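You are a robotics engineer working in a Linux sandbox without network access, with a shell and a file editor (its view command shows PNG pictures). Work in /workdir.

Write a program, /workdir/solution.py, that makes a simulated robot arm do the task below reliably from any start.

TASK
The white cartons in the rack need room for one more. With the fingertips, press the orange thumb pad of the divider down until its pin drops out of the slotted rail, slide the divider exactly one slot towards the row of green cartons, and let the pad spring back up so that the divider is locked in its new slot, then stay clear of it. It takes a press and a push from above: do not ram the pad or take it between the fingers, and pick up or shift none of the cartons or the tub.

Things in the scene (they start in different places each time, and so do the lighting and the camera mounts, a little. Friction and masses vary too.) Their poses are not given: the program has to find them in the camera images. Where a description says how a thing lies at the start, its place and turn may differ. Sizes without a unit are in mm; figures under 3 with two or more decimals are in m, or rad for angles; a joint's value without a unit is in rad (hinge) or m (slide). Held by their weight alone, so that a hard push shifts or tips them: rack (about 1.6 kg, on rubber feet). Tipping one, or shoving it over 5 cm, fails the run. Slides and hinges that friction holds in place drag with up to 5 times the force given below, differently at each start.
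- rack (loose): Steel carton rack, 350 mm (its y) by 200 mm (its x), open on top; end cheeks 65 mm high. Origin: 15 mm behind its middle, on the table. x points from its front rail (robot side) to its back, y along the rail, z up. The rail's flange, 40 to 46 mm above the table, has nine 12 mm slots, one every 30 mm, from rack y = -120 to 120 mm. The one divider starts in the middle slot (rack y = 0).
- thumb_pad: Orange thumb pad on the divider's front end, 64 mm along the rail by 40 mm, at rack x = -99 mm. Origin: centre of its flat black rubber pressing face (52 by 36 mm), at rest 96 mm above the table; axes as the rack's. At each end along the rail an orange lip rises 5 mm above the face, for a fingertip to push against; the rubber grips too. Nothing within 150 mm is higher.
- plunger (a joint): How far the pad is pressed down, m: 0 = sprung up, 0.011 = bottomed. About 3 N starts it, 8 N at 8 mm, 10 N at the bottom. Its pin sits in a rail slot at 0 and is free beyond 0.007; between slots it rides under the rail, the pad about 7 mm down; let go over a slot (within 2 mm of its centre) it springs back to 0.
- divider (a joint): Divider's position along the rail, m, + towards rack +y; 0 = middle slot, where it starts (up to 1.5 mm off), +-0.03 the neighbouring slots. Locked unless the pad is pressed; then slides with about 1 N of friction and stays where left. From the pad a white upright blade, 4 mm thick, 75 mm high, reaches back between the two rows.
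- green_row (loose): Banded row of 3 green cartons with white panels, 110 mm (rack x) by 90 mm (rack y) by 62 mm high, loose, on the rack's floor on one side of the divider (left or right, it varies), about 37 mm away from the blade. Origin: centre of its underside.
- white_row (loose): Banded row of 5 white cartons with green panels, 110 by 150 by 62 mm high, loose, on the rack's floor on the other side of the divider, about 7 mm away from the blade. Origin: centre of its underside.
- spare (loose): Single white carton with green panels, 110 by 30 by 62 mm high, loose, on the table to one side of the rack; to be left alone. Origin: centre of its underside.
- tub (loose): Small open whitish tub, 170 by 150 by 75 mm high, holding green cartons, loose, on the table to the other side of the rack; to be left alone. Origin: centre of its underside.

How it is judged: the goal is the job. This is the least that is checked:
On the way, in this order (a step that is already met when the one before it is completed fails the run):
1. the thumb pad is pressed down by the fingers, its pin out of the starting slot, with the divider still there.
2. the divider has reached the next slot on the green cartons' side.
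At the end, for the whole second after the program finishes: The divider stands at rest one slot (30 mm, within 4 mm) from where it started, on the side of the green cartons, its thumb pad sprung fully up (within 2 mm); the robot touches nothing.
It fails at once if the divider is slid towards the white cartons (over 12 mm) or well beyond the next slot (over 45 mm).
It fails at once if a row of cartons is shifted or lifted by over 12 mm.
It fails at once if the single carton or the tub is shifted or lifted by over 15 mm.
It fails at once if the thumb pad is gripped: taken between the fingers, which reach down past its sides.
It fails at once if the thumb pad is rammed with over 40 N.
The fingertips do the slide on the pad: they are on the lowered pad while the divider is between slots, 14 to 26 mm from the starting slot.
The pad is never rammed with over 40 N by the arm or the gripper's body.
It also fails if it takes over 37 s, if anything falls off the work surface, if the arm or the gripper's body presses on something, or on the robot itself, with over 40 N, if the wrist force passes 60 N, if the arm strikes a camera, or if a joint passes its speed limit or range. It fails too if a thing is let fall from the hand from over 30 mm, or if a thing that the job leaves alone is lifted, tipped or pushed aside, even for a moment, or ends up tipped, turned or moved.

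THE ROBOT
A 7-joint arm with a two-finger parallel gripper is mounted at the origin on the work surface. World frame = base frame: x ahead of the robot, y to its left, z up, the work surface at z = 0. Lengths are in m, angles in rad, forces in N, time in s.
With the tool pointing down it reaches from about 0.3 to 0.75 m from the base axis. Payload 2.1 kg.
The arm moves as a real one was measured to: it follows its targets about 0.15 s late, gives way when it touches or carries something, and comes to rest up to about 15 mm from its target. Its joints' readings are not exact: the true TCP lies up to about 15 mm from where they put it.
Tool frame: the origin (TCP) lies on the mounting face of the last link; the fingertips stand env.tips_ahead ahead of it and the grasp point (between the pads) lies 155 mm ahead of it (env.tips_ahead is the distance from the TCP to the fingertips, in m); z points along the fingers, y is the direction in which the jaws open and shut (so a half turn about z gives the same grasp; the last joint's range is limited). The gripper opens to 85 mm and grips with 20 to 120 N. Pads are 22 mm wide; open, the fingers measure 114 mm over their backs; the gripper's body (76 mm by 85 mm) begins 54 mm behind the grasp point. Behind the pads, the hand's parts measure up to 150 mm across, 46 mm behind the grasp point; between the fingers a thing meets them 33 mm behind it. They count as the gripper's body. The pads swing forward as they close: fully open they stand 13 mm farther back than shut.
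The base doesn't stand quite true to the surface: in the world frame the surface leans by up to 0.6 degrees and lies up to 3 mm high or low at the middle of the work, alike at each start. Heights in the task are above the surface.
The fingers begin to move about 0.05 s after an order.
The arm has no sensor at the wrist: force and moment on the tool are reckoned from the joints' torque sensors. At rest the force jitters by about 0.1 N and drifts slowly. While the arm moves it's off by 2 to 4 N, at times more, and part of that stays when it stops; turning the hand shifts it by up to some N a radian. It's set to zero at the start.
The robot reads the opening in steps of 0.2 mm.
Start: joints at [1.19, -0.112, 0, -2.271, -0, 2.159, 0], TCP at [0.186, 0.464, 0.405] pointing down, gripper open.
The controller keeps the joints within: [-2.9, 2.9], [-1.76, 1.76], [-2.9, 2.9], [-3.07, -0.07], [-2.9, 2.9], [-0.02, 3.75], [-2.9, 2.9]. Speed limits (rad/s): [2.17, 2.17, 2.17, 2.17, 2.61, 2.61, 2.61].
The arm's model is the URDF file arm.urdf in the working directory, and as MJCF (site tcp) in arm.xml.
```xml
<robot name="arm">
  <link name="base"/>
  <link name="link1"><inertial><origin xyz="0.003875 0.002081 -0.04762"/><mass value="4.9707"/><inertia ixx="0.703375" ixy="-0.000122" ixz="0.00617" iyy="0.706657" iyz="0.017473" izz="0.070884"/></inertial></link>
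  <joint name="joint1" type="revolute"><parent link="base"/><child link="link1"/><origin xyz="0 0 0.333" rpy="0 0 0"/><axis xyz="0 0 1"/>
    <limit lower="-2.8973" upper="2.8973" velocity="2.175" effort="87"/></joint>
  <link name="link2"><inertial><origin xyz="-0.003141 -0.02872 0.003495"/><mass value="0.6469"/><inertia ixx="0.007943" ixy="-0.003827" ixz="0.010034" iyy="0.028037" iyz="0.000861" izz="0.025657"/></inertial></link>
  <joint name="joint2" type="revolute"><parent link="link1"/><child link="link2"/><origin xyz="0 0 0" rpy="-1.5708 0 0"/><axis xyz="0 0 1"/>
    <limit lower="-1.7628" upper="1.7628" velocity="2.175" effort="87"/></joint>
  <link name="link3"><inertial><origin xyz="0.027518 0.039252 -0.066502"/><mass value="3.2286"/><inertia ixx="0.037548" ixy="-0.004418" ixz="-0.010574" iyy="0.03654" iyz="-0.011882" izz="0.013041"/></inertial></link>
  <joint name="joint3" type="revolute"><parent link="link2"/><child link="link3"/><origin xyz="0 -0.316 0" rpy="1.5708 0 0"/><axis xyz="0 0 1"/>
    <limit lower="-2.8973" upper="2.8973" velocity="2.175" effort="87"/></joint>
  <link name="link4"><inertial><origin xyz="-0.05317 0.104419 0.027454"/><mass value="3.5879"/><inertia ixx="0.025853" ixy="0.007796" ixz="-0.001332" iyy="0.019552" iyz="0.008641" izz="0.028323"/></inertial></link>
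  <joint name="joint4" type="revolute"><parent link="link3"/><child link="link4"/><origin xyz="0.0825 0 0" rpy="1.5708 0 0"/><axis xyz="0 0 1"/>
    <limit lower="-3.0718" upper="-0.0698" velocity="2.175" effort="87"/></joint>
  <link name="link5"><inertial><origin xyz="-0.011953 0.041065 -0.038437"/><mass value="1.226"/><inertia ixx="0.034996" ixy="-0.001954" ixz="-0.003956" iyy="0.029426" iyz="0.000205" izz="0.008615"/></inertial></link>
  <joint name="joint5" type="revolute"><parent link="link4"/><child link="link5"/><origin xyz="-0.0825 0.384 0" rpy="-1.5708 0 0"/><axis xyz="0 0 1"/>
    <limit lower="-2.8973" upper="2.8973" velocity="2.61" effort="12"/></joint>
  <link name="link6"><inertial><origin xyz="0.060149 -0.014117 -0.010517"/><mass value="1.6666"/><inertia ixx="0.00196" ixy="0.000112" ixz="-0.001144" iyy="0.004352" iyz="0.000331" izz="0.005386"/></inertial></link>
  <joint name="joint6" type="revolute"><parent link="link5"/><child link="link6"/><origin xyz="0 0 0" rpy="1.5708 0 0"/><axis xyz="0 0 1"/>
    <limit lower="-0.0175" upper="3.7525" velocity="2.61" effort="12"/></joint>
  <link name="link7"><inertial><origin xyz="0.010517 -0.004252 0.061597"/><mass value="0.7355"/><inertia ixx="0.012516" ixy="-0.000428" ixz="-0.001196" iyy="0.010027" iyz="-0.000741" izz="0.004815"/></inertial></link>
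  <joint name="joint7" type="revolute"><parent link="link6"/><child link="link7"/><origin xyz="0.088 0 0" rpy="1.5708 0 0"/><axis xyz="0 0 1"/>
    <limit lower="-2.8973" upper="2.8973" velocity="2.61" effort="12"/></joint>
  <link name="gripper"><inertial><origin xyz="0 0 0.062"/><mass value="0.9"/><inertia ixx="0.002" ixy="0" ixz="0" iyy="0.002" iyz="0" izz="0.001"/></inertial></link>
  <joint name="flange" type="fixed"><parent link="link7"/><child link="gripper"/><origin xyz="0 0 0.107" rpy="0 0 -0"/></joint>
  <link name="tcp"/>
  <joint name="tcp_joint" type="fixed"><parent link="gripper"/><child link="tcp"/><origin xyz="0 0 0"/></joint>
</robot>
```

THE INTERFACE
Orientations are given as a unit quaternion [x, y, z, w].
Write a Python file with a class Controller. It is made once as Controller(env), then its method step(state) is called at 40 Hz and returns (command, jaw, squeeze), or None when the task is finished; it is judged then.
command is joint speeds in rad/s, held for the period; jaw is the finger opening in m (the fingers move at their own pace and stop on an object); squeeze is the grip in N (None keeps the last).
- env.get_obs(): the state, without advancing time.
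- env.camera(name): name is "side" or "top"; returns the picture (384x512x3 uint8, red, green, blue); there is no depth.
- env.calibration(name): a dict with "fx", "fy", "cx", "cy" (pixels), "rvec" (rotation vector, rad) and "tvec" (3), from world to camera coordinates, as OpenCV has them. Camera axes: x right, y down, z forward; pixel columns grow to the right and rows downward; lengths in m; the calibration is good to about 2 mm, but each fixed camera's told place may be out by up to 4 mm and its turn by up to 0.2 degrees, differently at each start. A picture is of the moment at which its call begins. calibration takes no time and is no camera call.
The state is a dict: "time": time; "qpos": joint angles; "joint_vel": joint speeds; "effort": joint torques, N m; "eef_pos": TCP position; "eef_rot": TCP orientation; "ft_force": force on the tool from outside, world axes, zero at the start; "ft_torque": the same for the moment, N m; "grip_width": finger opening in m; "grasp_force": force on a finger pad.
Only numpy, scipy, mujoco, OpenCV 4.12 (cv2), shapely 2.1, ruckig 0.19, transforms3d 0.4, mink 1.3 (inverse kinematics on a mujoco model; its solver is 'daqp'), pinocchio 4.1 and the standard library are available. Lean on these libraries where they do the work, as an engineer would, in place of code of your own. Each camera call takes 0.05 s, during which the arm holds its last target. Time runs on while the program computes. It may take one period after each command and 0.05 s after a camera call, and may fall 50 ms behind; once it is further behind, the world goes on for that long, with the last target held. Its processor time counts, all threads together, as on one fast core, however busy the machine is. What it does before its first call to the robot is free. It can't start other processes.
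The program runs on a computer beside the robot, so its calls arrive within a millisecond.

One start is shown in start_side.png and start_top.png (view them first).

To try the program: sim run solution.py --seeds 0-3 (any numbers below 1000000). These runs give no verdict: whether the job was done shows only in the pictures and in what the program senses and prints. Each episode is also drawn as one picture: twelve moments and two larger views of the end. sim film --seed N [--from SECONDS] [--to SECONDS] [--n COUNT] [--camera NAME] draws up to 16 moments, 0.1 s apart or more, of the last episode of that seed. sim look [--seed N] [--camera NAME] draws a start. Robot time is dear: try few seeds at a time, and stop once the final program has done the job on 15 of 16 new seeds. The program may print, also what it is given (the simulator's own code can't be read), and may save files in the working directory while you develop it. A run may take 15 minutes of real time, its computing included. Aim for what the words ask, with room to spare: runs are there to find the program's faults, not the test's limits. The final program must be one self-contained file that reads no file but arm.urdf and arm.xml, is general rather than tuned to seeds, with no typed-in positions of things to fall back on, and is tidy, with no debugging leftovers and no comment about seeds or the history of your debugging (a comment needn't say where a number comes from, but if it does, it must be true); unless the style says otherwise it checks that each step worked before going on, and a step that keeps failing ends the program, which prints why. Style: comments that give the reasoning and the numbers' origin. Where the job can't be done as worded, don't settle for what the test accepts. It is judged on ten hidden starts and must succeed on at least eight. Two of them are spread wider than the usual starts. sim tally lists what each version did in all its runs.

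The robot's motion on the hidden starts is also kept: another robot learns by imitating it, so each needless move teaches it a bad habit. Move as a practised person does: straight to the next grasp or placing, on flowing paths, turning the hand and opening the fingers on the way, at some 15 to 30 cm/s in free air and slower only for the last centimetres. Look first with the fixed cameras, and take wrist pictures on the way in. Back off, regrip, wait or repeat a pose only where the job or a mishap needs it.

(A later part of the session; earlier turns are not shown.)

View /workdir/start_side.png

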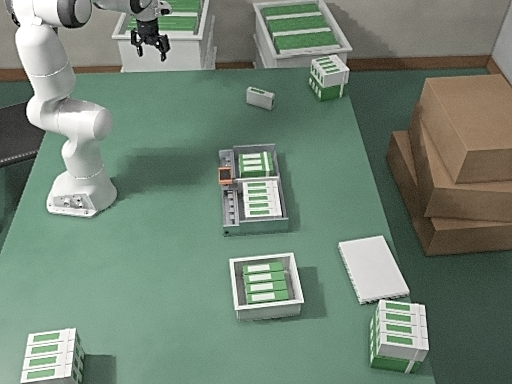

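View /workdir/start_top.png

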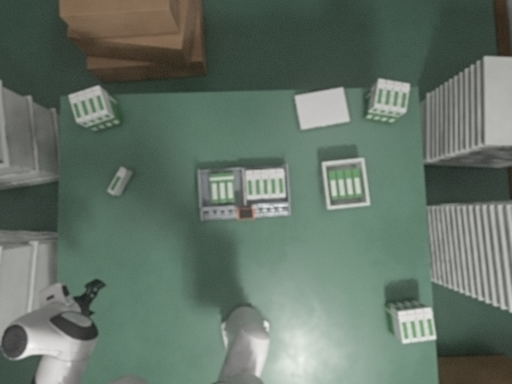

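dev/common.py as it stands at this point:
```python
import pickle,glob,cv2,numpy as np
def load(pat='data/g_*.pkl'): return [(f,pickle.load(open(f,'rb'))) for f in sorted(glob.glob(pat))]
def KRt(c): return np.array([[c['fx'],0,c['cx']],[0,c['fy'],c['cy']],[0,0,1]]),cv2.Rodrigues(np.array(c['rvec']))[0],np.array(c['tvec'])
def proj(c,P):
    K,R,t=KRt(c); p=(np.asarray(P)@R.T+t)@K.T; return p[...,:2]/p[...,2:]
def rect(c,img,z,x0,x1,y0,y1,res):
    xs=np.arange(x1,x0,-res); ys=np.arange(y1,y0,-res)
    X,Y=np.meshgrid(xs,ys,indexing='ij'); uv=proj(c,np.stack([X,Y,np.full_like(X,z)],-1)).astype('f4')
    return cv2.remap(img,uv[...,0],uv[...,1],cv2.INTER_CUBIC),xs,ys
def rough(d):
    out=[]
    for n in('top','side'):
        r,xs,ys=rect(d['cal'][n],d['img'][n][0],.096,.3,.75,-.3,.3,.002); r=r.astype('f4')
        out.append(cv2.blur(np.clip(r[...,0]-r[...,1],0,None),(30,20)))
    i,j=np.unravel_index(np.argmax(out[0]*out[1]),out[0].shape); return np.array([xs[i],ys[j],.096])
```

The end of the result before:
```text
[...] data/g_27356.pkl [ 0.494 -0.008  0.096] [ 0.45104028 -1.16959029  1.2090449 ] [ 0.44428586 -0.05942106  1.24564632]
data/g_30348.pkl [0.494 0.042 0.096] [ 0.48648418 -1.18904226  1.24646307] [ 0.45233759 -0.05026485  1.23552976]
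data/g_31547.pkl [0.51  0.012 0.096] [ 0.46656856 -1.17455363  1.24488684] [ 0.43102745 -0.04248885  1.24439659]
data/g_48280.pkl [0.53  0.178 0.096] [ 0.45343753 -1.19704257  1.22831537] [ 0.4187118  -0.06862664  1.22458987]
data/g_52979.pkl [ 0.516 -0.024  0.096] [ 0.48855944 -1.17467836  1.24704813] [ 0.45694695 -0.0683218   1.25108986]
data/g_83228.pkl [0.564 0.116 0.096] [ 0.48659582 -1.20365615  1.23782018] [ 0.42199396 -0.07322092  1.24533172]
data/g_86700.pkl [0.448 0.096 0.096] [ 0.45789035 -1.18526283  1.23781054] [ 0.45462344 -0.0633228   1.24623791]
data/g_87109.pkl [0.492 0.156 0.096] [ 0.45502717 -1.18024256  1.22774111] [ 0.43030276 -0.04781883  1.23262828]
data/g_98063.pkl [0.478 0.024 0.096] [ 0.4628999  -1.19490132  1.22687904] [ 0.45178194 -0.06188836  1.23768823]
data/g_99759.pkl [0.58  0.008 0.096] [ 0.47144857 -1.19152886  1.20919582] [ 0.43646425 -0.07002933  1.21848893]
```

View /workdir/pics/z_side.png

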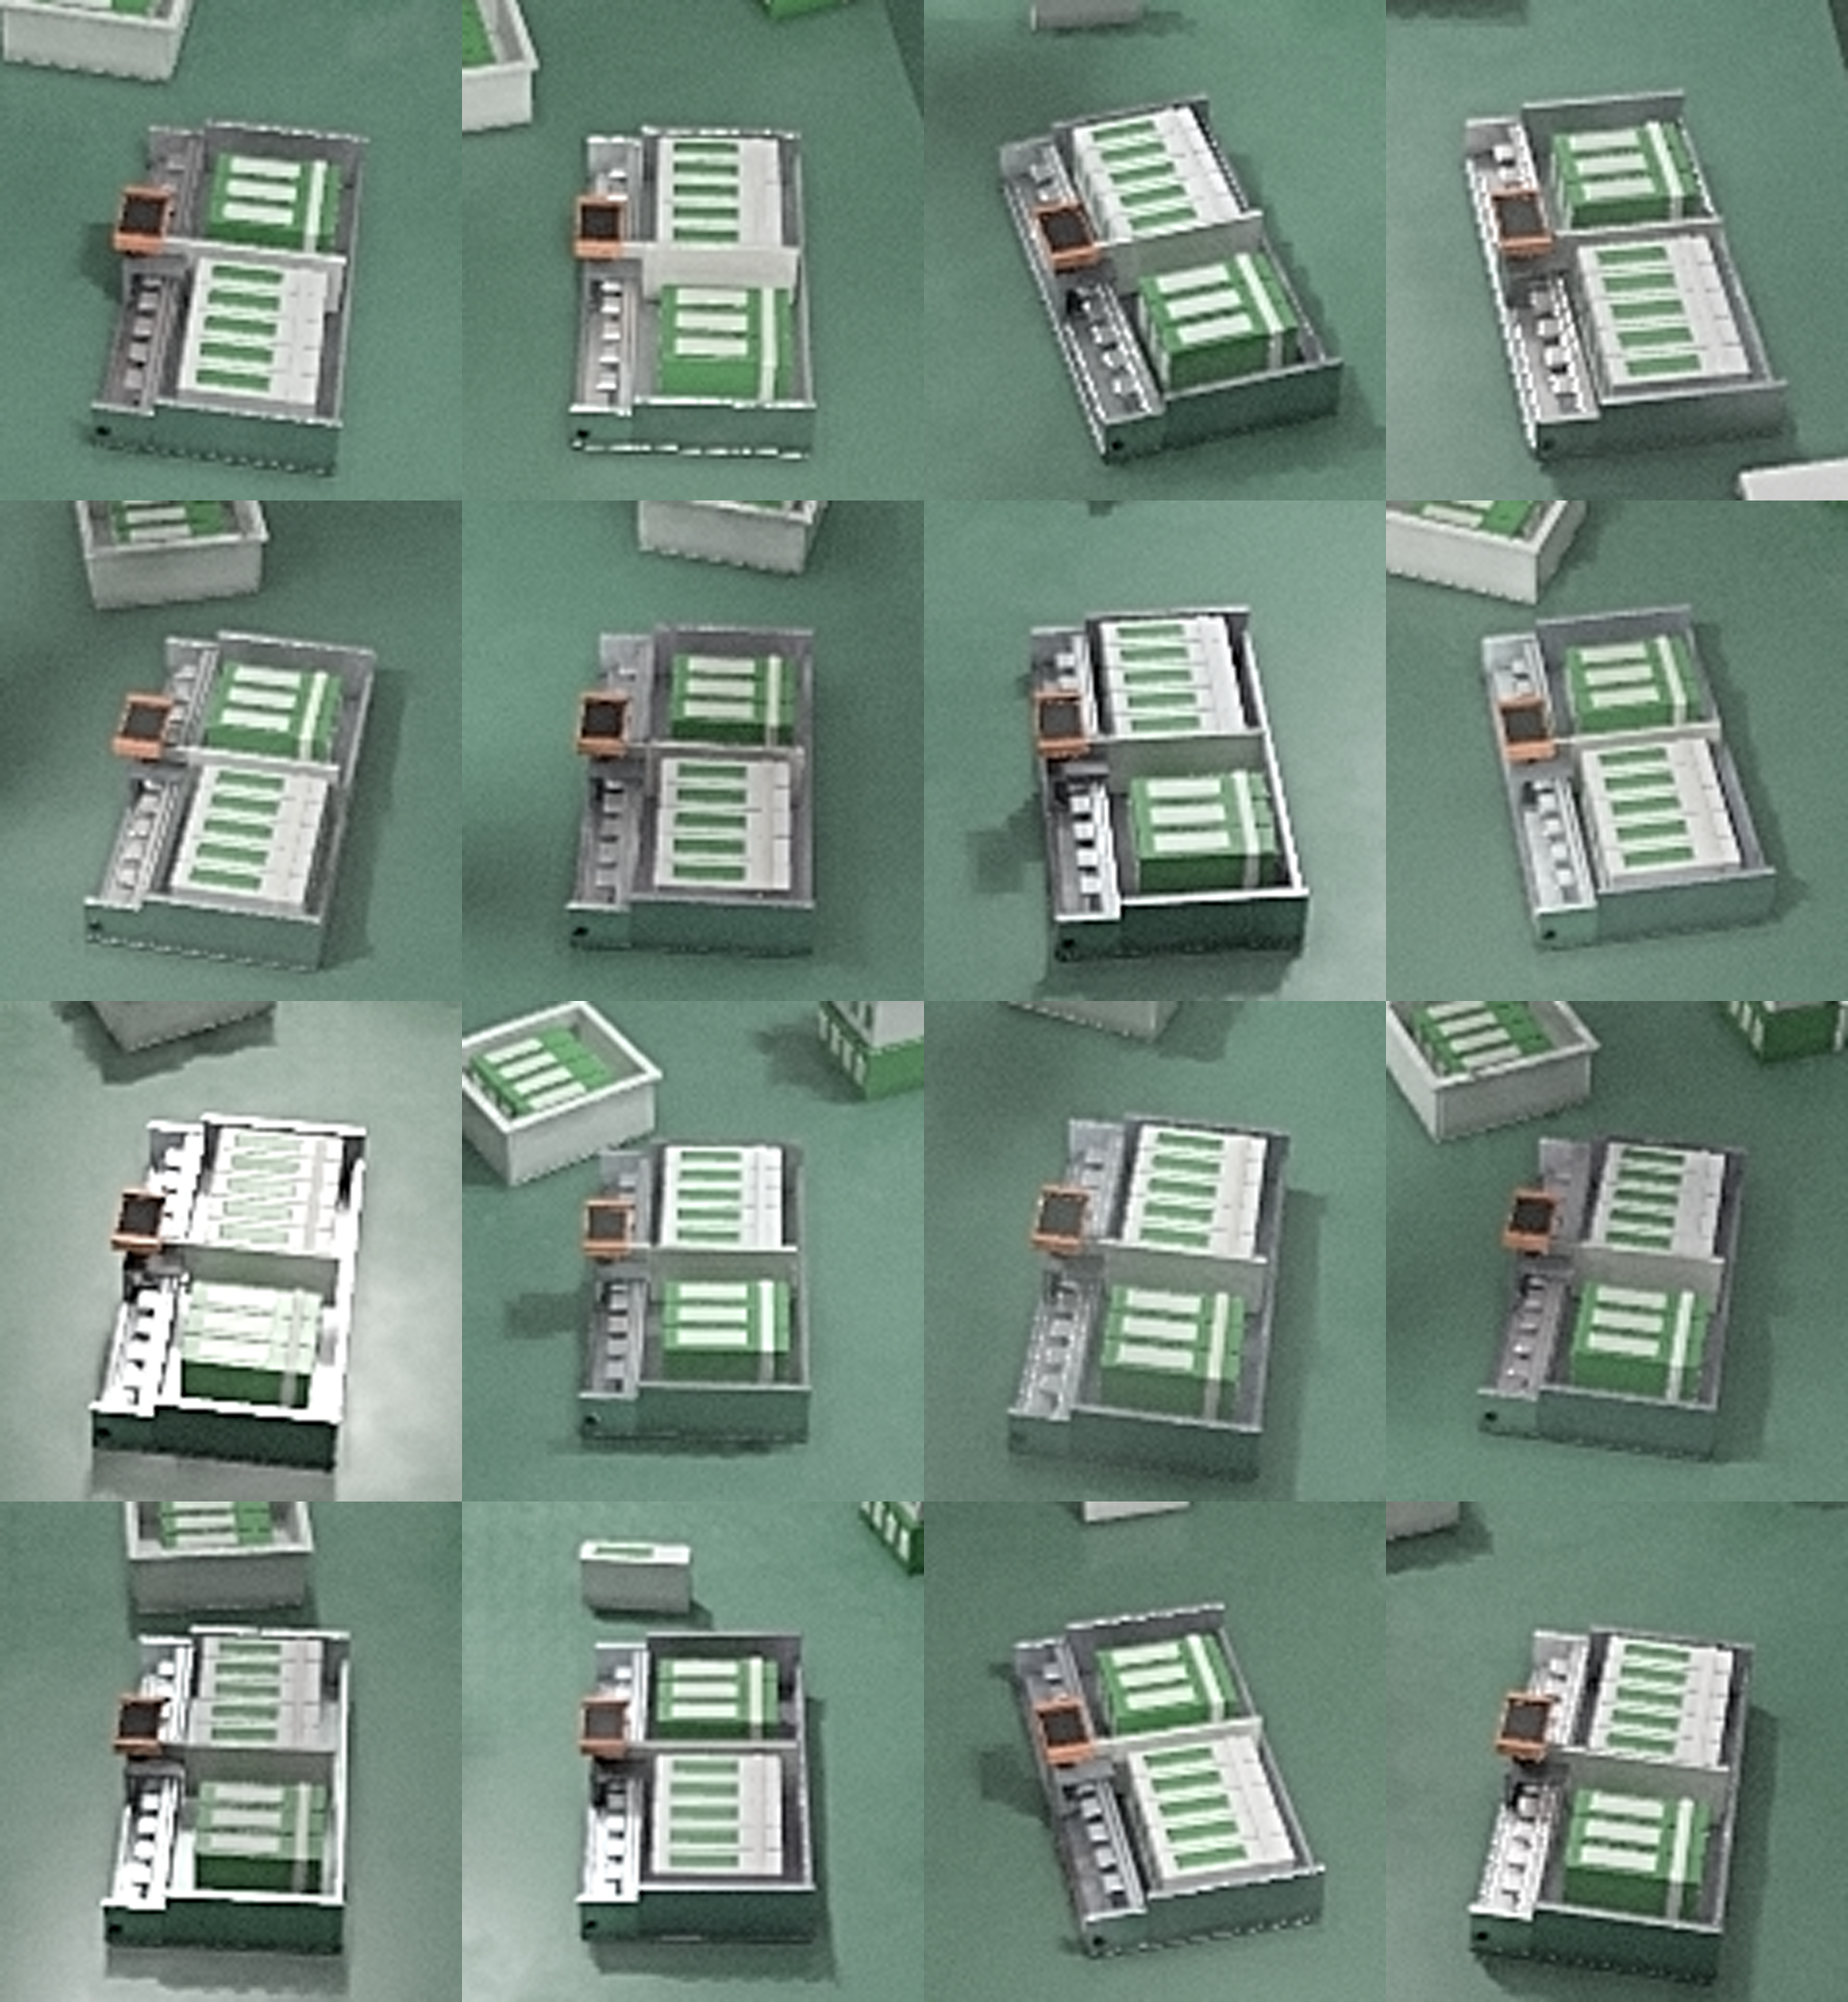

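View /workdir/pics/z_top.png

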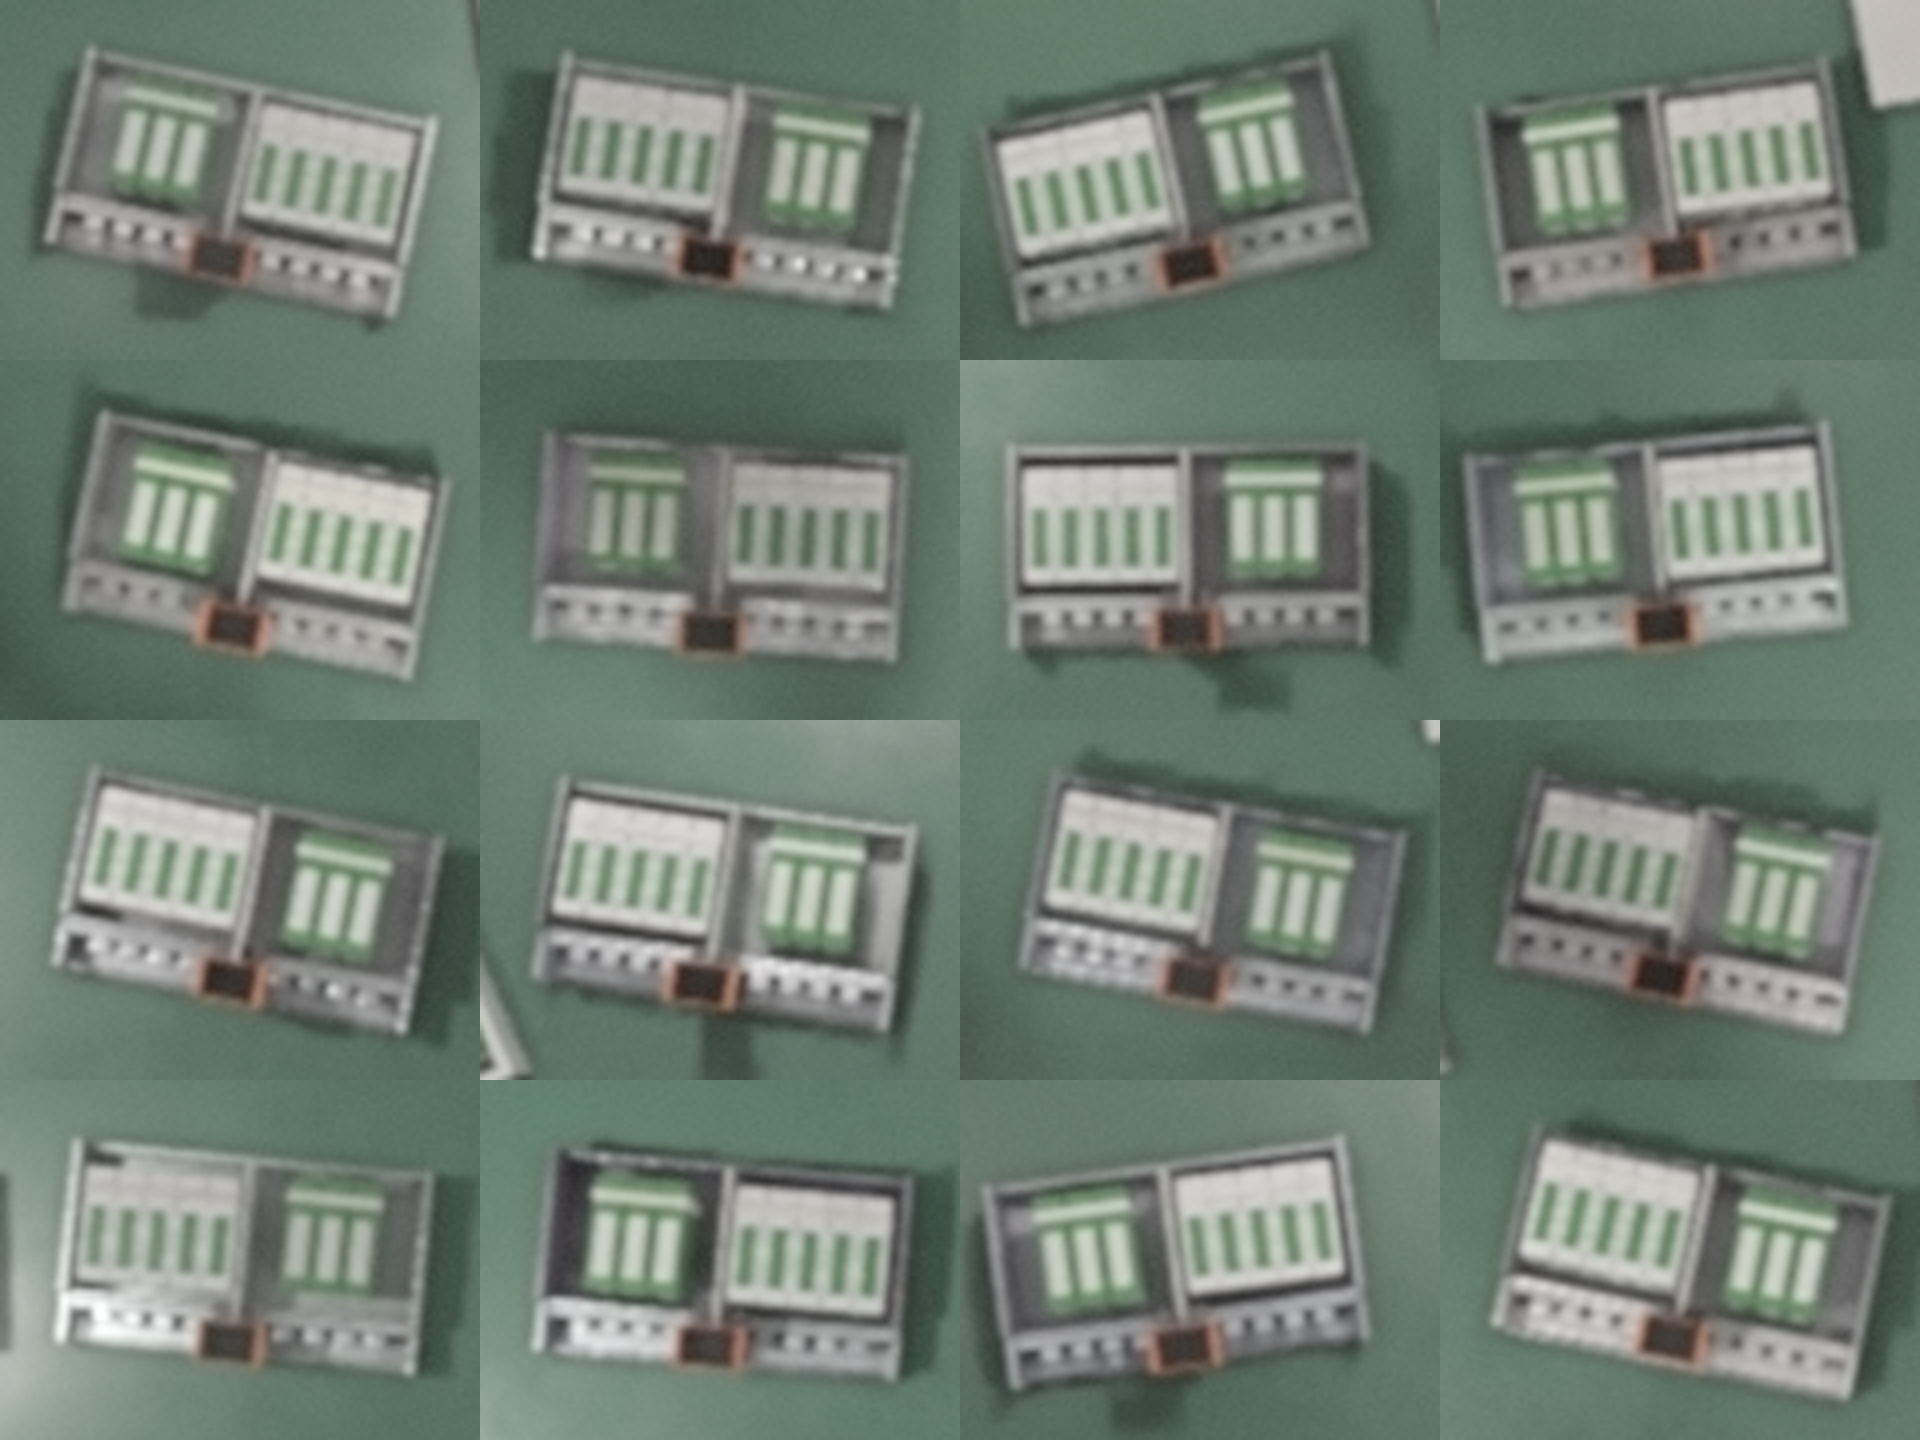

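```bash
cd /workdir; cat > dev/view3.py <<'E'
from common import *
D=load()
def grid(p,yaw,xs,ys,z):
    X,Y=np.meshgrid(xs,ys,indexing='ij'); c,s=np.cos(yaw),np.sin(yaw)
    return np.stack([p[0]+c*X-s*Y,p[1]+s*X+c*Y,np.full_like(X,z)],-1)
def samp(c,img,P):
    uv=proj(c,P).astype('f4'); return cv2.remap(img,uv[...,0],uv[...,1],cv2.INTER_CUBIC)
def yawof(d,p):
    g=d['img']['top'][0].astype('f4'); best=[]
    ys=np.radians(np.arange(-40,40,.5))
    for y in ys:
        r=samp(d['cal']['top'],g,grid(p,y,np.arange(-.04,.21,.003),np.arange(-.195,.195,.003),.06))
        best.append((np.diff(r.mean(0),axis=0)**2).sum()+(np.diff(r.mean(1),axis=0)**2).sum())
    return ys[np.argmax(best)]
if __name__=='__main__':
  T=[];U=[]
  for f,d in D:
    p=rough(d); y=yawof(d,p); print(f,np.degrees(y))
    T.append(np.vstack([samp(d['cal'][n],d['img'][n][0],grid(p,y,np.arange(.21,-.04,-.001),np.arange(.2,-.2,-.001),.066))[...,::-1] for n in('top','side')]))
    U.append(np.hstack([samp(d['cal'][n],d['img'][n][0],grid(p,y,np.arange(.05,-.05,-.0004),np.arange(.05,-.05,-.0004),.096))[...,::-1] for n in('top','side')]))
  cv2.imwrite(f'pics/r.png',np.vstack([np.hstack(T[i:i+4]) for i in range(0,16,4)]))
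  cv2.imwrite(f'pics/p.png',np.vstack([np.hstack(U[i:i+4]) for i in range(0,16,4)]))
E
python3 dev/view3.py
```

View /workdir/pics/r.png

View /workdir/pics/p.png

```text
data/g_10099.pkl -11.0
data/g_10975.pkl -8.5
data/g_16045.pkl 11.0
data/g_16326.pkl 7.0
data/g_16687.pkl -11.5
data/g_26832.pkl -3.0000000000000004
data/g_27356.pkl 2.0
data/g_30348.pkl 7.499999999999999
data/g_31547.pkl -10.0
data/g_48280.pkl -7.0
data/g_52979.pkl -9.5
data/g_83228.pkl -11.0
data/g_86700.pkl -6.000000000000001
data/g_87109.pkl -6.000000000000001
data/g_98063.pkl 9.5
data/g_99759.pkl -12.5
```

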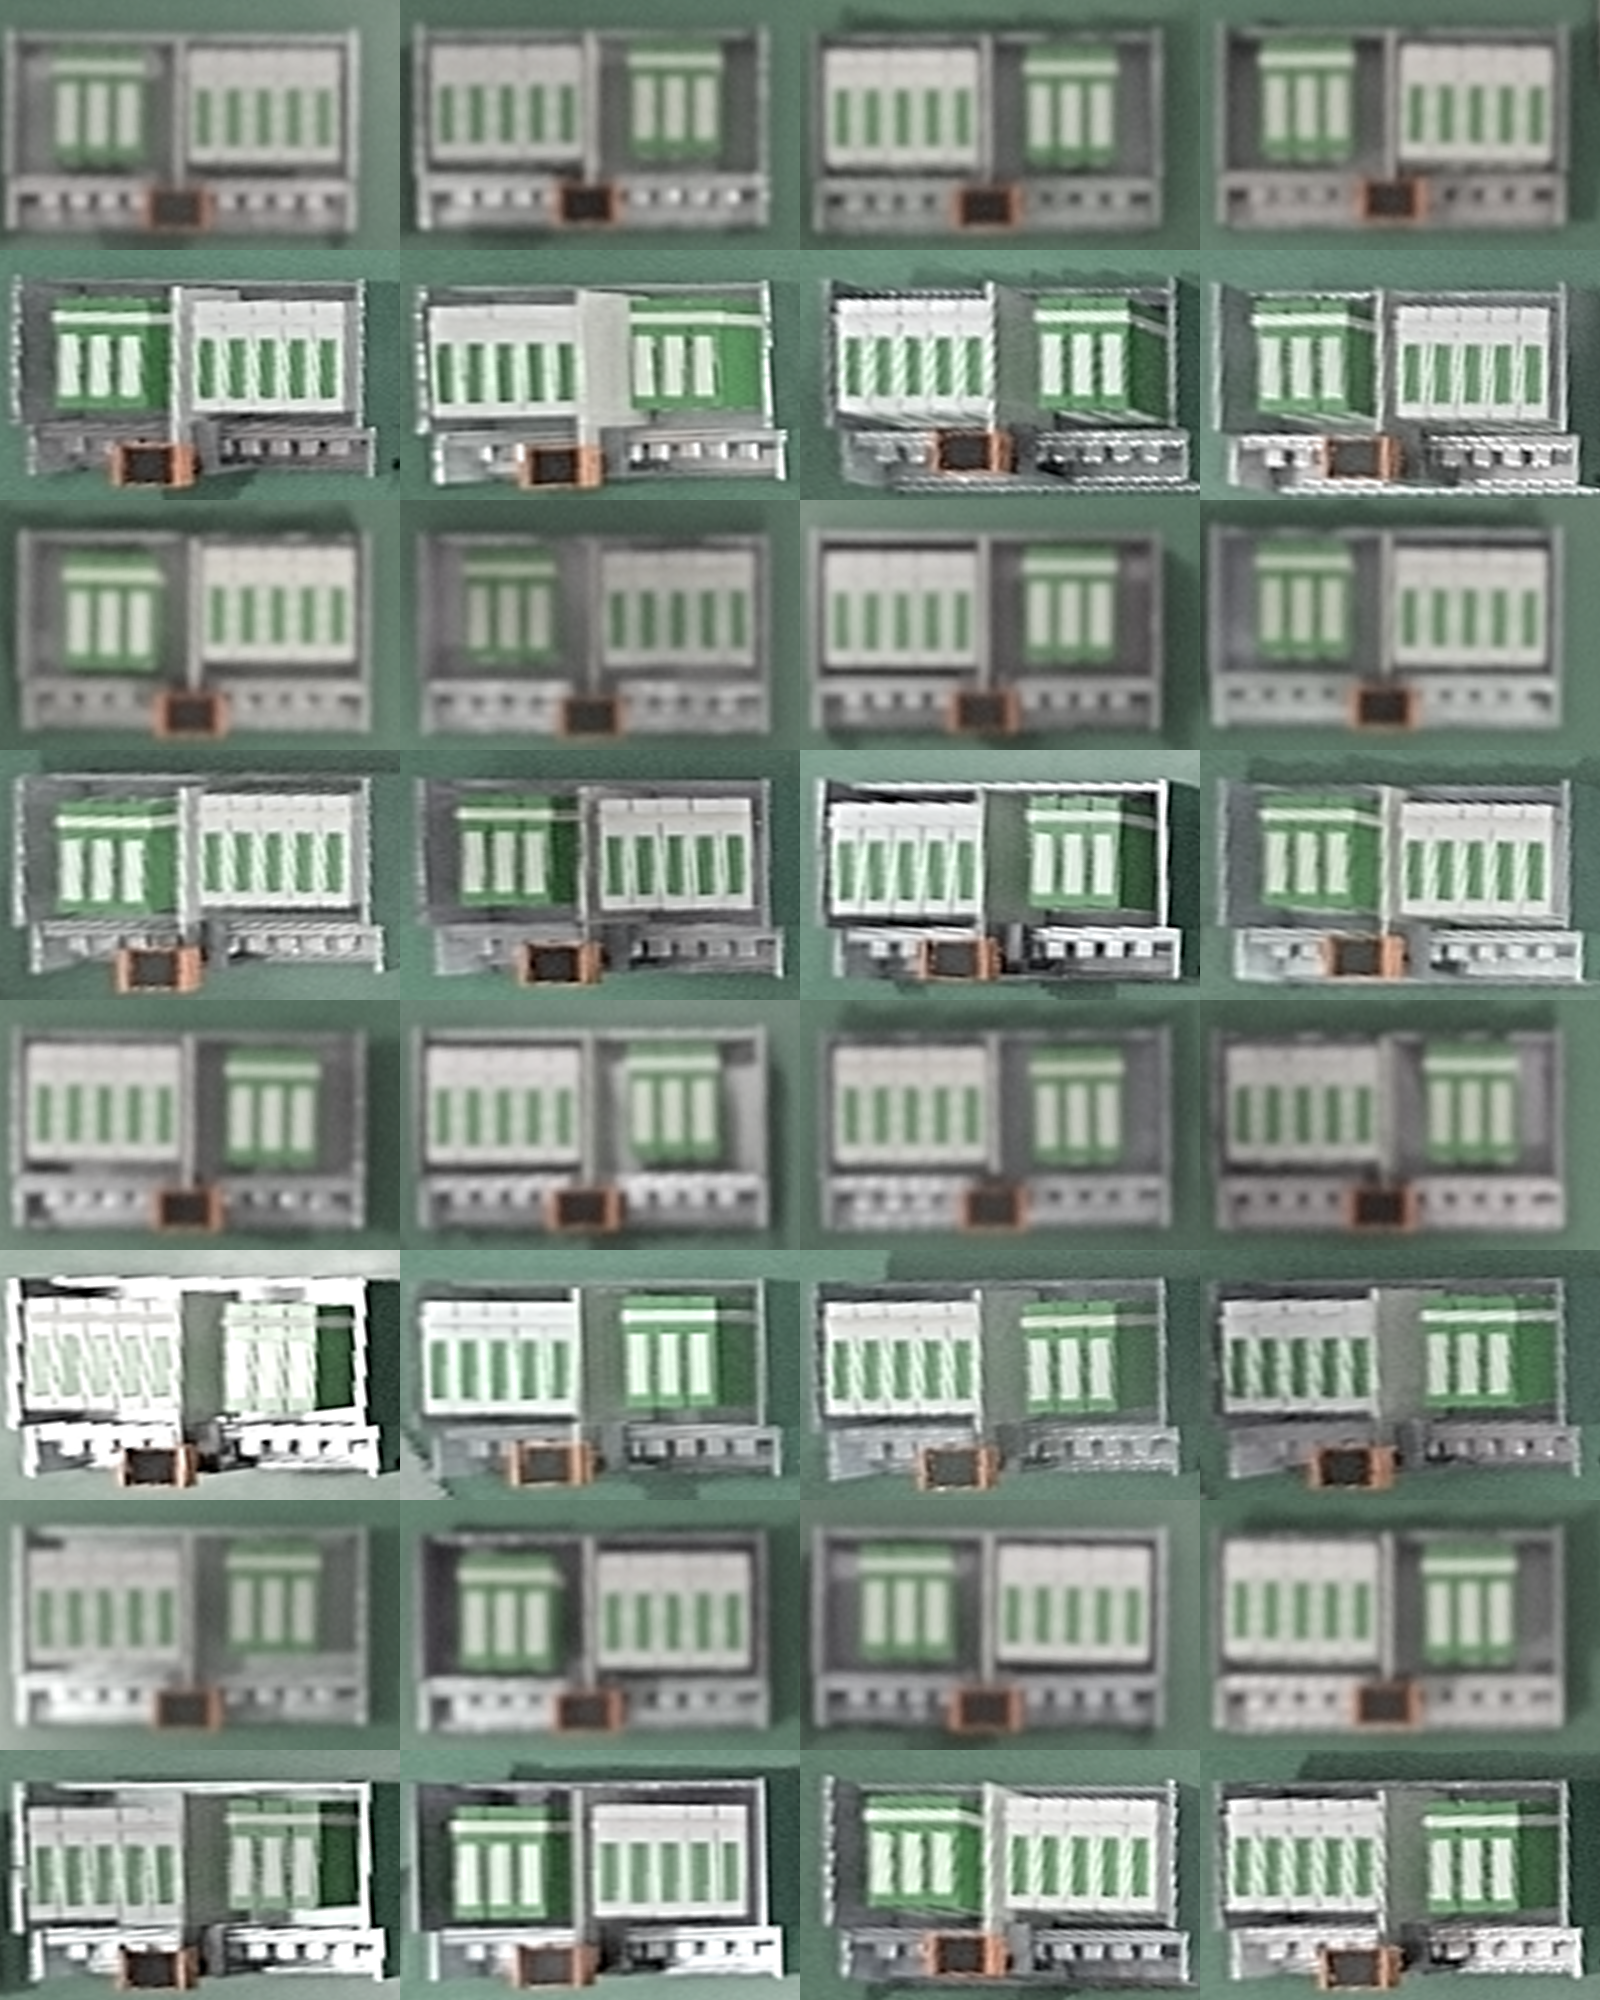

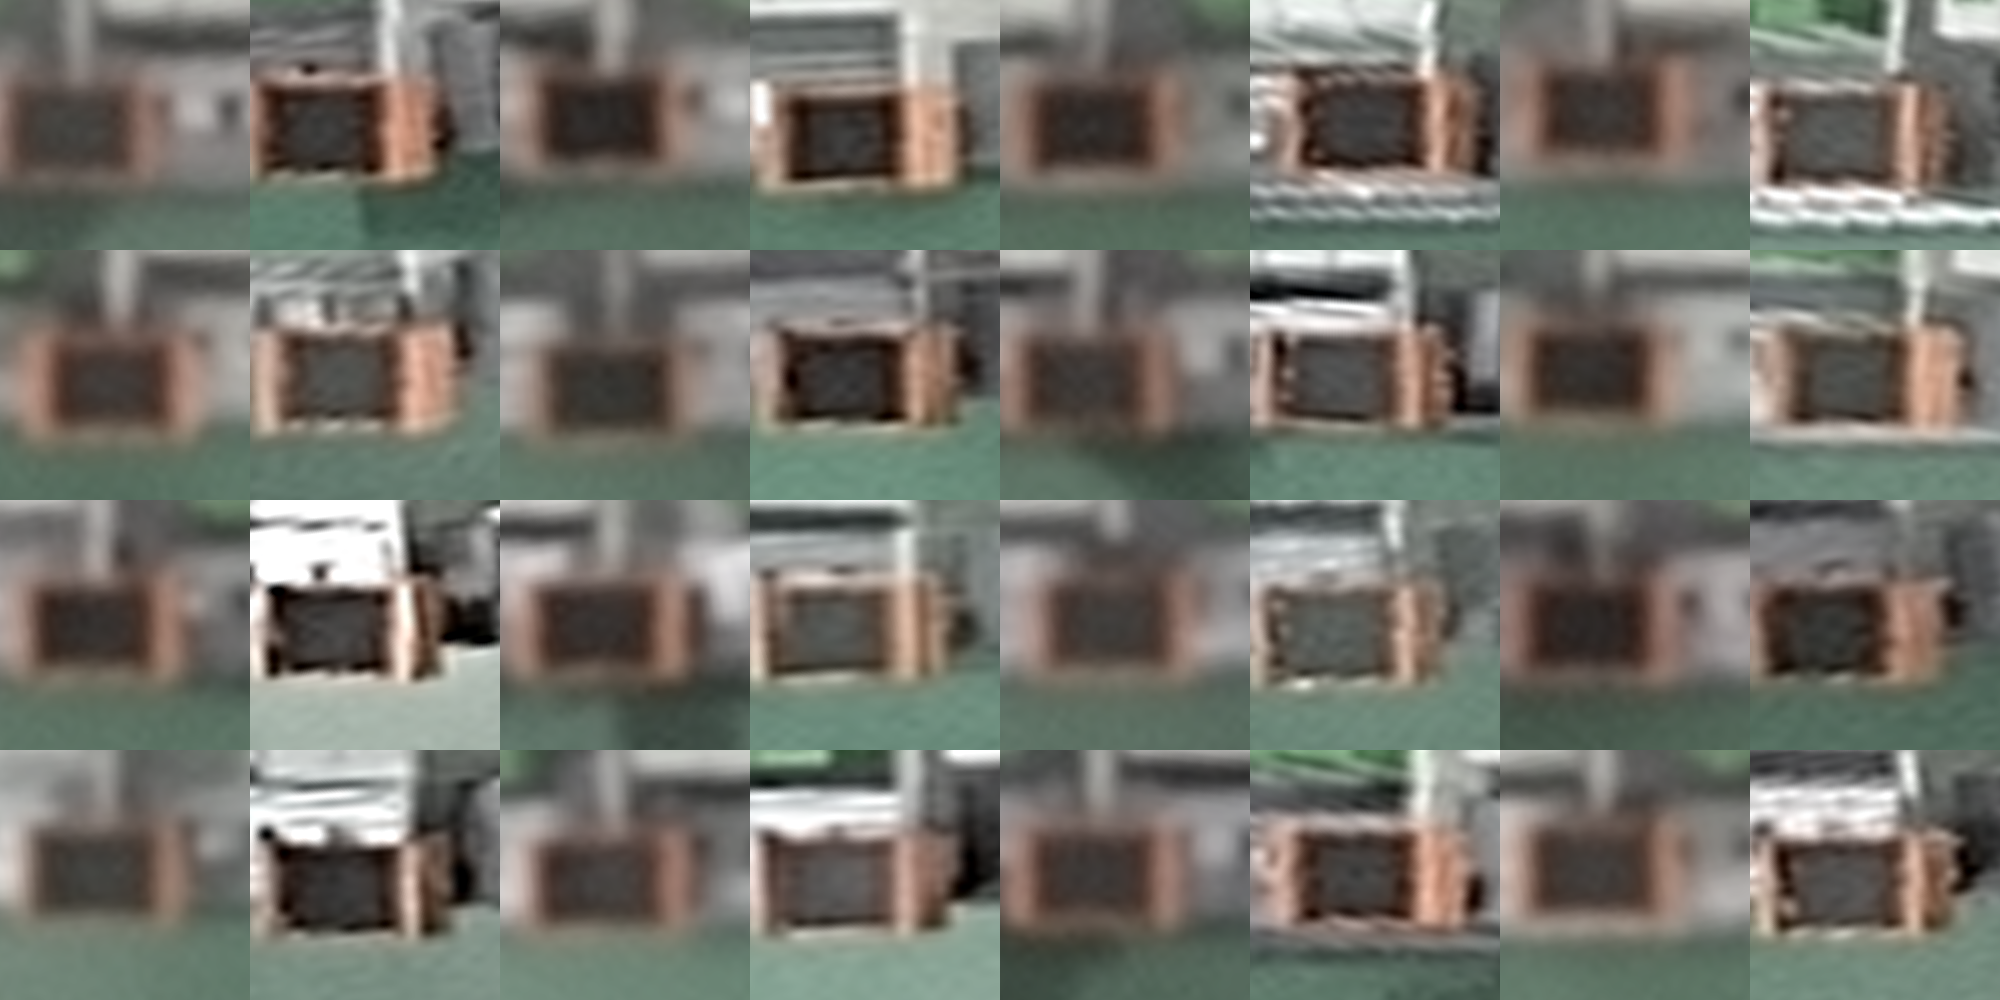

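```bash
cd /workdir; cat > dev/percep.py <<'E'
import cv2
import mujoco
import numpy as np
from scipy.spatial.transform import Rotation

cv2.setNumThreads(1)

DT = 0.025
UP = np.array([0.0, 0.0, 1.0])
PAD_Z = 0.096
CARTON_Z = 0.066

def yaw_matrix(yaw):
    return Rotation.from_euler("z", yaw).as_matrix()

class Camera:
    def __init__(self, cal):
        self.K = np.array([[cal["fx"], 0, cal["cx"]], [0, cal["fy"], cal["cy"]], [0, 0, 1.0]])
        self.R = Rotation.from_rotvec(np.array(cal["rvec"], float)).as_matrix()
        self.t = np.array(cal["tvec"], float)
        self.eye = -self.R.T @ self.t

    def project(self, points):
        p = (np.asarray(points) @ self.R.T + self.t) @ self.K.T
        return p[..., :2] / p[..., 2:]

    def rectify(self, image, origin, rows, cols, shape):
        """Resample on a plane: pixel (i, j) shows origin + i * rows + j * cols."""
        H = self.K @ np.column_stack([self.R @ cols, self.R @ rows, self.R @ origin + self.t])
        return cv2.warpPerspective(image, H, shape[::-1], flags=cv2.INTER_LINEAR | cv2.WARP_INVERSE_MAP)

    def plan_view(self, image, centre, yaw, half, res):
        """Level plane through centre; rows run along rack x, columns along rack y."""
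        ex, ey, _ = yaw_matrix(yaw).T
        n = np.round(np.array(half) / res).astype(int)
        return self.rectify(image, centre - res * (n[0] * ex + n[1] * ey), res * ex, res * ey, tuple(2 * n + 1))

def redness(image):
    image = image.astype(np.float32)
    return np.maximum(image[..., 0] - image[..., 1], 0)

def greenness(image):
    image = image.astype(np.float32)
    return image[..., 1] - (image[..., 0] + image[..., 2]) / 2

def box(lo, hi):
    return np.array([[x, y, z] for x in (lo[0], hi[0]) for y in (lo[1], hi[1]) for z in (lo[2], hi[2])])

def find_pad_roughly(cams, images):
    centre, half, res = np.array([0.525, 0.0, PAD_Z]), np.array([0.3, 0.5]), 0.004
    score = 1.0
    for n in cams:
        red = cams[n].plan_view(np.maximum(redness(images[n]) - 10, 0), centre, 0, half, res)
        score = score * np.maximum(cv2.blur(red, (17, 13)) - 1.5*cv2.blur(red, (41, 41)), 0)
    ij = np.array(np.unravel_index(np.argmax(score), score.shape))
    return centre + np.append(ij * res - half, 0), score.max()

def find_yaw(cam, image, pad):
    image = image.astype(np.float32)
    def sharpness(yaw):
        middle = pad + yaw_matrix(yaw) @ [0.084, 0, CARTON_Z - PAD_Z]
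        view = cam.plan_view(image, middle, yaw, (0.12, 0.195), 0.003)
        return sum((np.diff(cv2.reduce(view, a, cv2.REDUCE_AVG).squeeze(), axis=0) ** 2).sum() for a in (0, 1))
    coarse = max(np.radians(np.arange(-44, 45, 2.0)), key=sharpness)
    return max(coarse + np.radians(np.arange(-2, 2.1, 0.25)), key=sharpness)

def fit_pad(cam, image, guess, yaw, reach=0.02):
    res, half = 0.0005, np.array([0.032, 0.060])
    R = yaw_matrix(yaw)
    eye = R.T @ (cam.eye - guess)
    model = np.zeros(2 * np.round(half / res).astype(int) + 1, np.float32)
    for lo, hi, value in (((-.020, -.032, -.010), (.020, .032, 0), 1), ((-.018, -.026, 0), (.018, .026, 0), 0),
                          ((-.020, -.032, 0), (.020, -.026, .005), 1), ((-.020, .026, 0), (.020, .032, .005), 1)):
        p = box(lo, hi)
        p = p[:, :2] + (p[:, :2] - eye[:2]) * p[:, 2:] / (eye[2] - p[:, 2:])
        cv2.fillConvexPoly(model, cv2.convexHull(np.round((p + half)[:, ::-1] / res).astype(np.int32)), value)
    model = cv2.GaussianBlur(model, (0, 0), 0.004 / res)
    score = cv2.matchTemplate(cam.plan_view(redness(image), guess, yaw, half + reach, res), model, cv2.TM_CCOEFF_NORMED)
    ij = np.array(np.unravel_index(np.argmax(score), score.shape))
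    return guess + R @ np.append(ij * res - reach, 0), float(score.max())

def find_green_side(cams, images, pads, yaw):
    votes=[]
    for n in cams:
        g=cams[n].plan_view(greenness(images[n]), pads[n]+yaw_matrix(yaw)@[0.14,0,CARTON_Z-PAD_Z],yaw,(0.016,0.12),0.002)
        l,r=g[:,-35:].mean(),g[:,:35].mean()
        votes.append((l,r))
    return votes
E
cat > dev/t1.py <<'E'
from common import load
from percep import *
import time
np.set_printoptions(precision=4,suppress=True)
for f,d in load():
    t=time.process_time()
    cams={n:Camera(d['cal'][n]) for n in('top','side')}; im={n:d['img'][n][0] for n in cams}
    p,s=find_pad_roughly(cams,im); y=find_yaw(cams['top'],im['top'],p)
    r={n:fit_pad(cams[n],im[n],p,y) for n in cams}
    v=find_green_side(cams,im,{n:r[n][0] for n in r},y); t=time.process_time()-t
    r2={n:fit_pad(cams[n],d['img'][n][1],p,y) for n in cams}
    print(f[7:12],'%.1f %.2f %.2f'%(s,np.degrees(y),np.degrees(find_yaw(cams['side'],im['side'],p))),r['top'][0][:2],(r['side'][0]-r['top'][0])[:2]*1e3,'%.2f %.2f'%(r['top'][1],r['side'][1]),np.round([(r[n][0]-r2[n][0])[:2]*1e3 for n in r],1).ravel(),np.round(v).ravel(),'%.3f'%t)
E
python3 dev/t1.py
cat > dev/exp1_body.py <<'E'

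import pickle
class Arm:
    def __init__(s,tips):
        s.m=mujoco.MjModel.from_xml_path('arm.xml'); s.d=mujoco.MjData(s.m); s.tips=tips
    def fk(s,q):
        s.d.qpos[:]=q; mujoco.mj_kinematics(s.m,s.d); mujoco.mj_comPos(s.m,s.d)
        R=s.d.site_xmat[0].reshape(3,3).copy(); p=s.d.site_xpos[0]+R[:,2]*s.tips
        J=np.zeros((6,7)); mujoco.mj_jac(s.m,s.d,J[:3],J[3:],p,s.m.site_bodyid[0]); return p,R,J
    def ik(s,q,p,R):
        q=q.copy()
        for _ in range(3):
            p0,R0,J=s.fk(q); e=np.r_[p-p0,Rotation.from_matrix(R@R0.T).as_rotvec()]
            J[:,2]=0; q+=np.linalg.solve(J.T@J+1e-6*np.eye(7),J.T@e)
        return q
def down(y): return yaw_matrix(y)@np.diag([1.,-1,-1])
class Controller:
    def __init__(s,env):
        s.env=env; s.arm=Arm(env.tips_ahead); s.log=[]; s.pics=[]; s.g=s.run(); s.ph=''
    def snap(s):
        for n in('side','top'):
            o=s.env.get_obs(); s.pics.append((n,s.ph,o,s.env.camera(n)))
    def go(s,p,y):
        q=s.arm.ik(s.q,p,down(y)); v=(q-s.q)/DT; s.q=q; s.p=p; return v
    def run(s):
        env=s.env; s.cal={n:env.calibration(n) for n in('top','side')}; cams={n:Camera(s.cal[n]) for n in s.cal}
        s.snap(); im={n:i for n,_,_,i in s.pics}
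        p,_=find_pad_roughly(cams,im); yaw=find_yaw(cams['top'],im['top'],p)
        pads={n:fit_pad(cams[n],im[n],p,yaw)[0] for n in cams}
        side=np.sign(sum(l-r for l,r in find_green_side(cams,im,pads,yaw)))
        s.info=dict(pads=pads,yaw=yaw,side=side); pad=pads['top']; u=side*yaw_matrix(yaw)[:,1]
        s.q=s.st['qpos'].copy(); p0,R0,_=s.arm.fk(s.q); y0=np.arctan2(R0[1,0],R0[0,0]); p1=pad+.05*UP
        s.ph='move'
        for k in range(1,101):
            t=k/100; a=t**3*(10-15*t+6*t*t); yield s.go(p0+a*(p1-p0),y0+a*(yaw-y0))
            if k in(40,55,70,85): s.snap()
        s.ph='hover'
        for k in range(30): yield np.zeros(7)
        s.snap(); s.ph='down'; f0=s.st['ft_force'][2]
        for k in range(200):
            yield s.go(s.p-UP*.025*DT,yaw)
            if s.st['ft_force'][2]-f0>14: break
        s.ph='pressed'
        for k in range(20): yield np.zeros(7)
        s.snap(); s.ph='slide'
        for k in range(60): yield s.go(s.p+u*.0005,yaw)
        s.ph='slid'
        for k in range(20): yield np.zeros(7)
        s.snap(); s.ph='up'
        for k in range(60): yield s.go(s.p+UP*.001,yaw)
        s.ph='end'
        for k in range(10): yield np.zeros(7)
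        s.snap()
    def step(s,st):
        s.st=st; v=next(s.g,None)
        s.log.append((s.ph,st,s.q.copy()))
        if v is None:
            key=abs(hash(tuple(np.round(s.cal['side']['tvec'],6))))%100000; print(key,s.info)
            pickle.dump(dict(cal=s.cal,log=s.log,pics=s.pics,info=s.info),open('data/e_%05d.pkl'%key,'wb')); return None
        return v,0.0,None
E
cat dev/percep.py dev/exp1_body.py > dev/exp1.py; sim run dev/exp1.py --seeds 0-2
```

```text
10099 20.5 -11.00 -11.50 [0.5714 0.0246] [-1.9495 -2.1679] 0.84 0.90 [0. 0. 0. 0.] [17.  2. 30.  3.] 0.026
10975 18.3 -8.25 -7.75 [0.605  0.0829] [-8.8351  1.7863] 0.82 0.88 [0. 0. 0. 0.] [ 2. 19.  3. 30.] 0.019
16045 16.2 11.00 11.25 [0.5437 0.0229] [  0.9265 -10.0071] 0.81 0.92 [0. 0. 0. 0.] [ 2. 21.  2. 30.] 0.021
16326 18.9 6.75 7.00 [ 0.619  -0.0398] [-12.008    3.6137] 0.81 0.94 [0. 0. 0. 0.] [20.  1. 26.  2.] 0.019
16687 44.6 -11.75 -11.75 [0.4379 0.0899] [1.6096 5.2829] 0.81 0.92 [0. 0. 0. 0.] [24.  4. 30.  6.] 0.020
26832 5.6 -2.75 -3.00 [0.4416 0.0585] [4.1873 3.8035] 0.82 0.87 [ 0.   0.   0.5 -0. ] [18.  2. 26.  3.] 0.020
27356 14.0 2.00 2.00 [0.4944 0.008 ] [-0.395  -3.0156] 0.82 0.92 [0. 0. 0. 0.] [ 1. 20.  2. 24.] 0.019
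30348 14.6 7.25 7.00 [0.4965 0.0565] [-4.2659 -6.087 ] 0.81 0.94 [0. 0. 0. 0.] [22.  2. 27.  2.] 0.020
31547 12.3 -10.25 -10.25 [0.5151 0.0232] [-2.9993  3.0829] 0.79 0.80 [0. 0. 0. 0.] [ 2. 22.  1. 11.] 0.020
48280 17.5 -6.75 -7.00 [0.5331 0.1885] [-0.9019  5.1416] 0.83 0.89 [0. 0. 0. 0.] [ 0. 19.  4. 31.] 0.020
52979 7.5 -9.25 -8.75 [ 0.5197 -0.0189] [-3.2472 11.1672] 0.83 0.92 [ 0.   0.   0.5 -0.1] [ 1. 20.  4. 29.] 0.020
83228 22.6 -11.25 -10.25 [0.5688 0.1293] [-2.2595  4.018 ] 0.83 0.90 [0. 0. 0. 0.] [ 1. 20.  2. 28.] 0.022
86700 3.5 -6.00 -6.25 [0.4533 0.1066] [-7.7994  2.328 ] 0.77 0.84 [0. 0. 0. 0.] [ 1. 19.  1. 19.] 0.020
87109 15.2 -5.75 -5.50 [0.493  0.1645] [-0.3938  6.07  ] 0.80 0.87 [ 0.   0.   0.5 -0.1] [20.  1. 26.  0.] 0.020
98063 35.4 9.50 9.00 [0.4777 0.0367] [-0.4066 -6.6584] 0.84 0.93 [0. 0. 0. 0.] [20.  1. 30.  3.] 0.020
99759 19.1 -12.50 -12.25 [0.5869 0.0193] [-5.966   0.8105] 0.83 0.90 [0. 0. 0. 0.] [ 3. 21.  2. 29.] 0.021
seed 0: ran (12.6 s)
  peaks (forces smoothed over 0.04 s; joint_speed as a share of its limit): {'wrist_N': 20.08, 'joint_speed': 0.51}
  printed:
    99759 {'pads': {'top': array([0.58685546, 0.01931113, 0.096     ]), 'side': array([0.58088946, 0.02012162, 0.096     ])}, 'yaw': np.float64(-0.21816615649929122), 'side': np.float32(-1.0)}
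seed 1: ran (12.6 s)
  peaks (forces smoothed over 0.04 s; joint_speed as a share of its limit): {'wrist_N': 16.34, 'joint_speed': 0.5}
  printed:
    16045 {'pads': {'top': array([0.54366434, 0.02287139, 0.096     ]), 'side': array([0.5445908 , 0.01286431, 0.096     ])}, 'yaw': np.float64(0.19198621771937624), 'side': np.float32(-1.0)}
seed 2: ran (12.62 s)
  peaks (forces smoothed over 0.04 s; joint_speed as a share of its limit): {'wrist_N': 20.84, 'joint_speed': 0.5}
  printed:
    31547 {'pads': {'top': array([0.51509886, 0.02317723, 0.096     ]), 'side': array([0.51209958, 0.02626013, 0.096     ])}, 'yaw': np.float64(-0.17889624832941878), 'side': np.float32(-1.0)}
seed 0 drawn, picture: /workdir/pics/film_19_0.png
seed 1 drawn, picture: /workdir/pics/film_19_1.png
seed 2 drawn, picture: /workdir/pics/film_19_2.png
3 run
```

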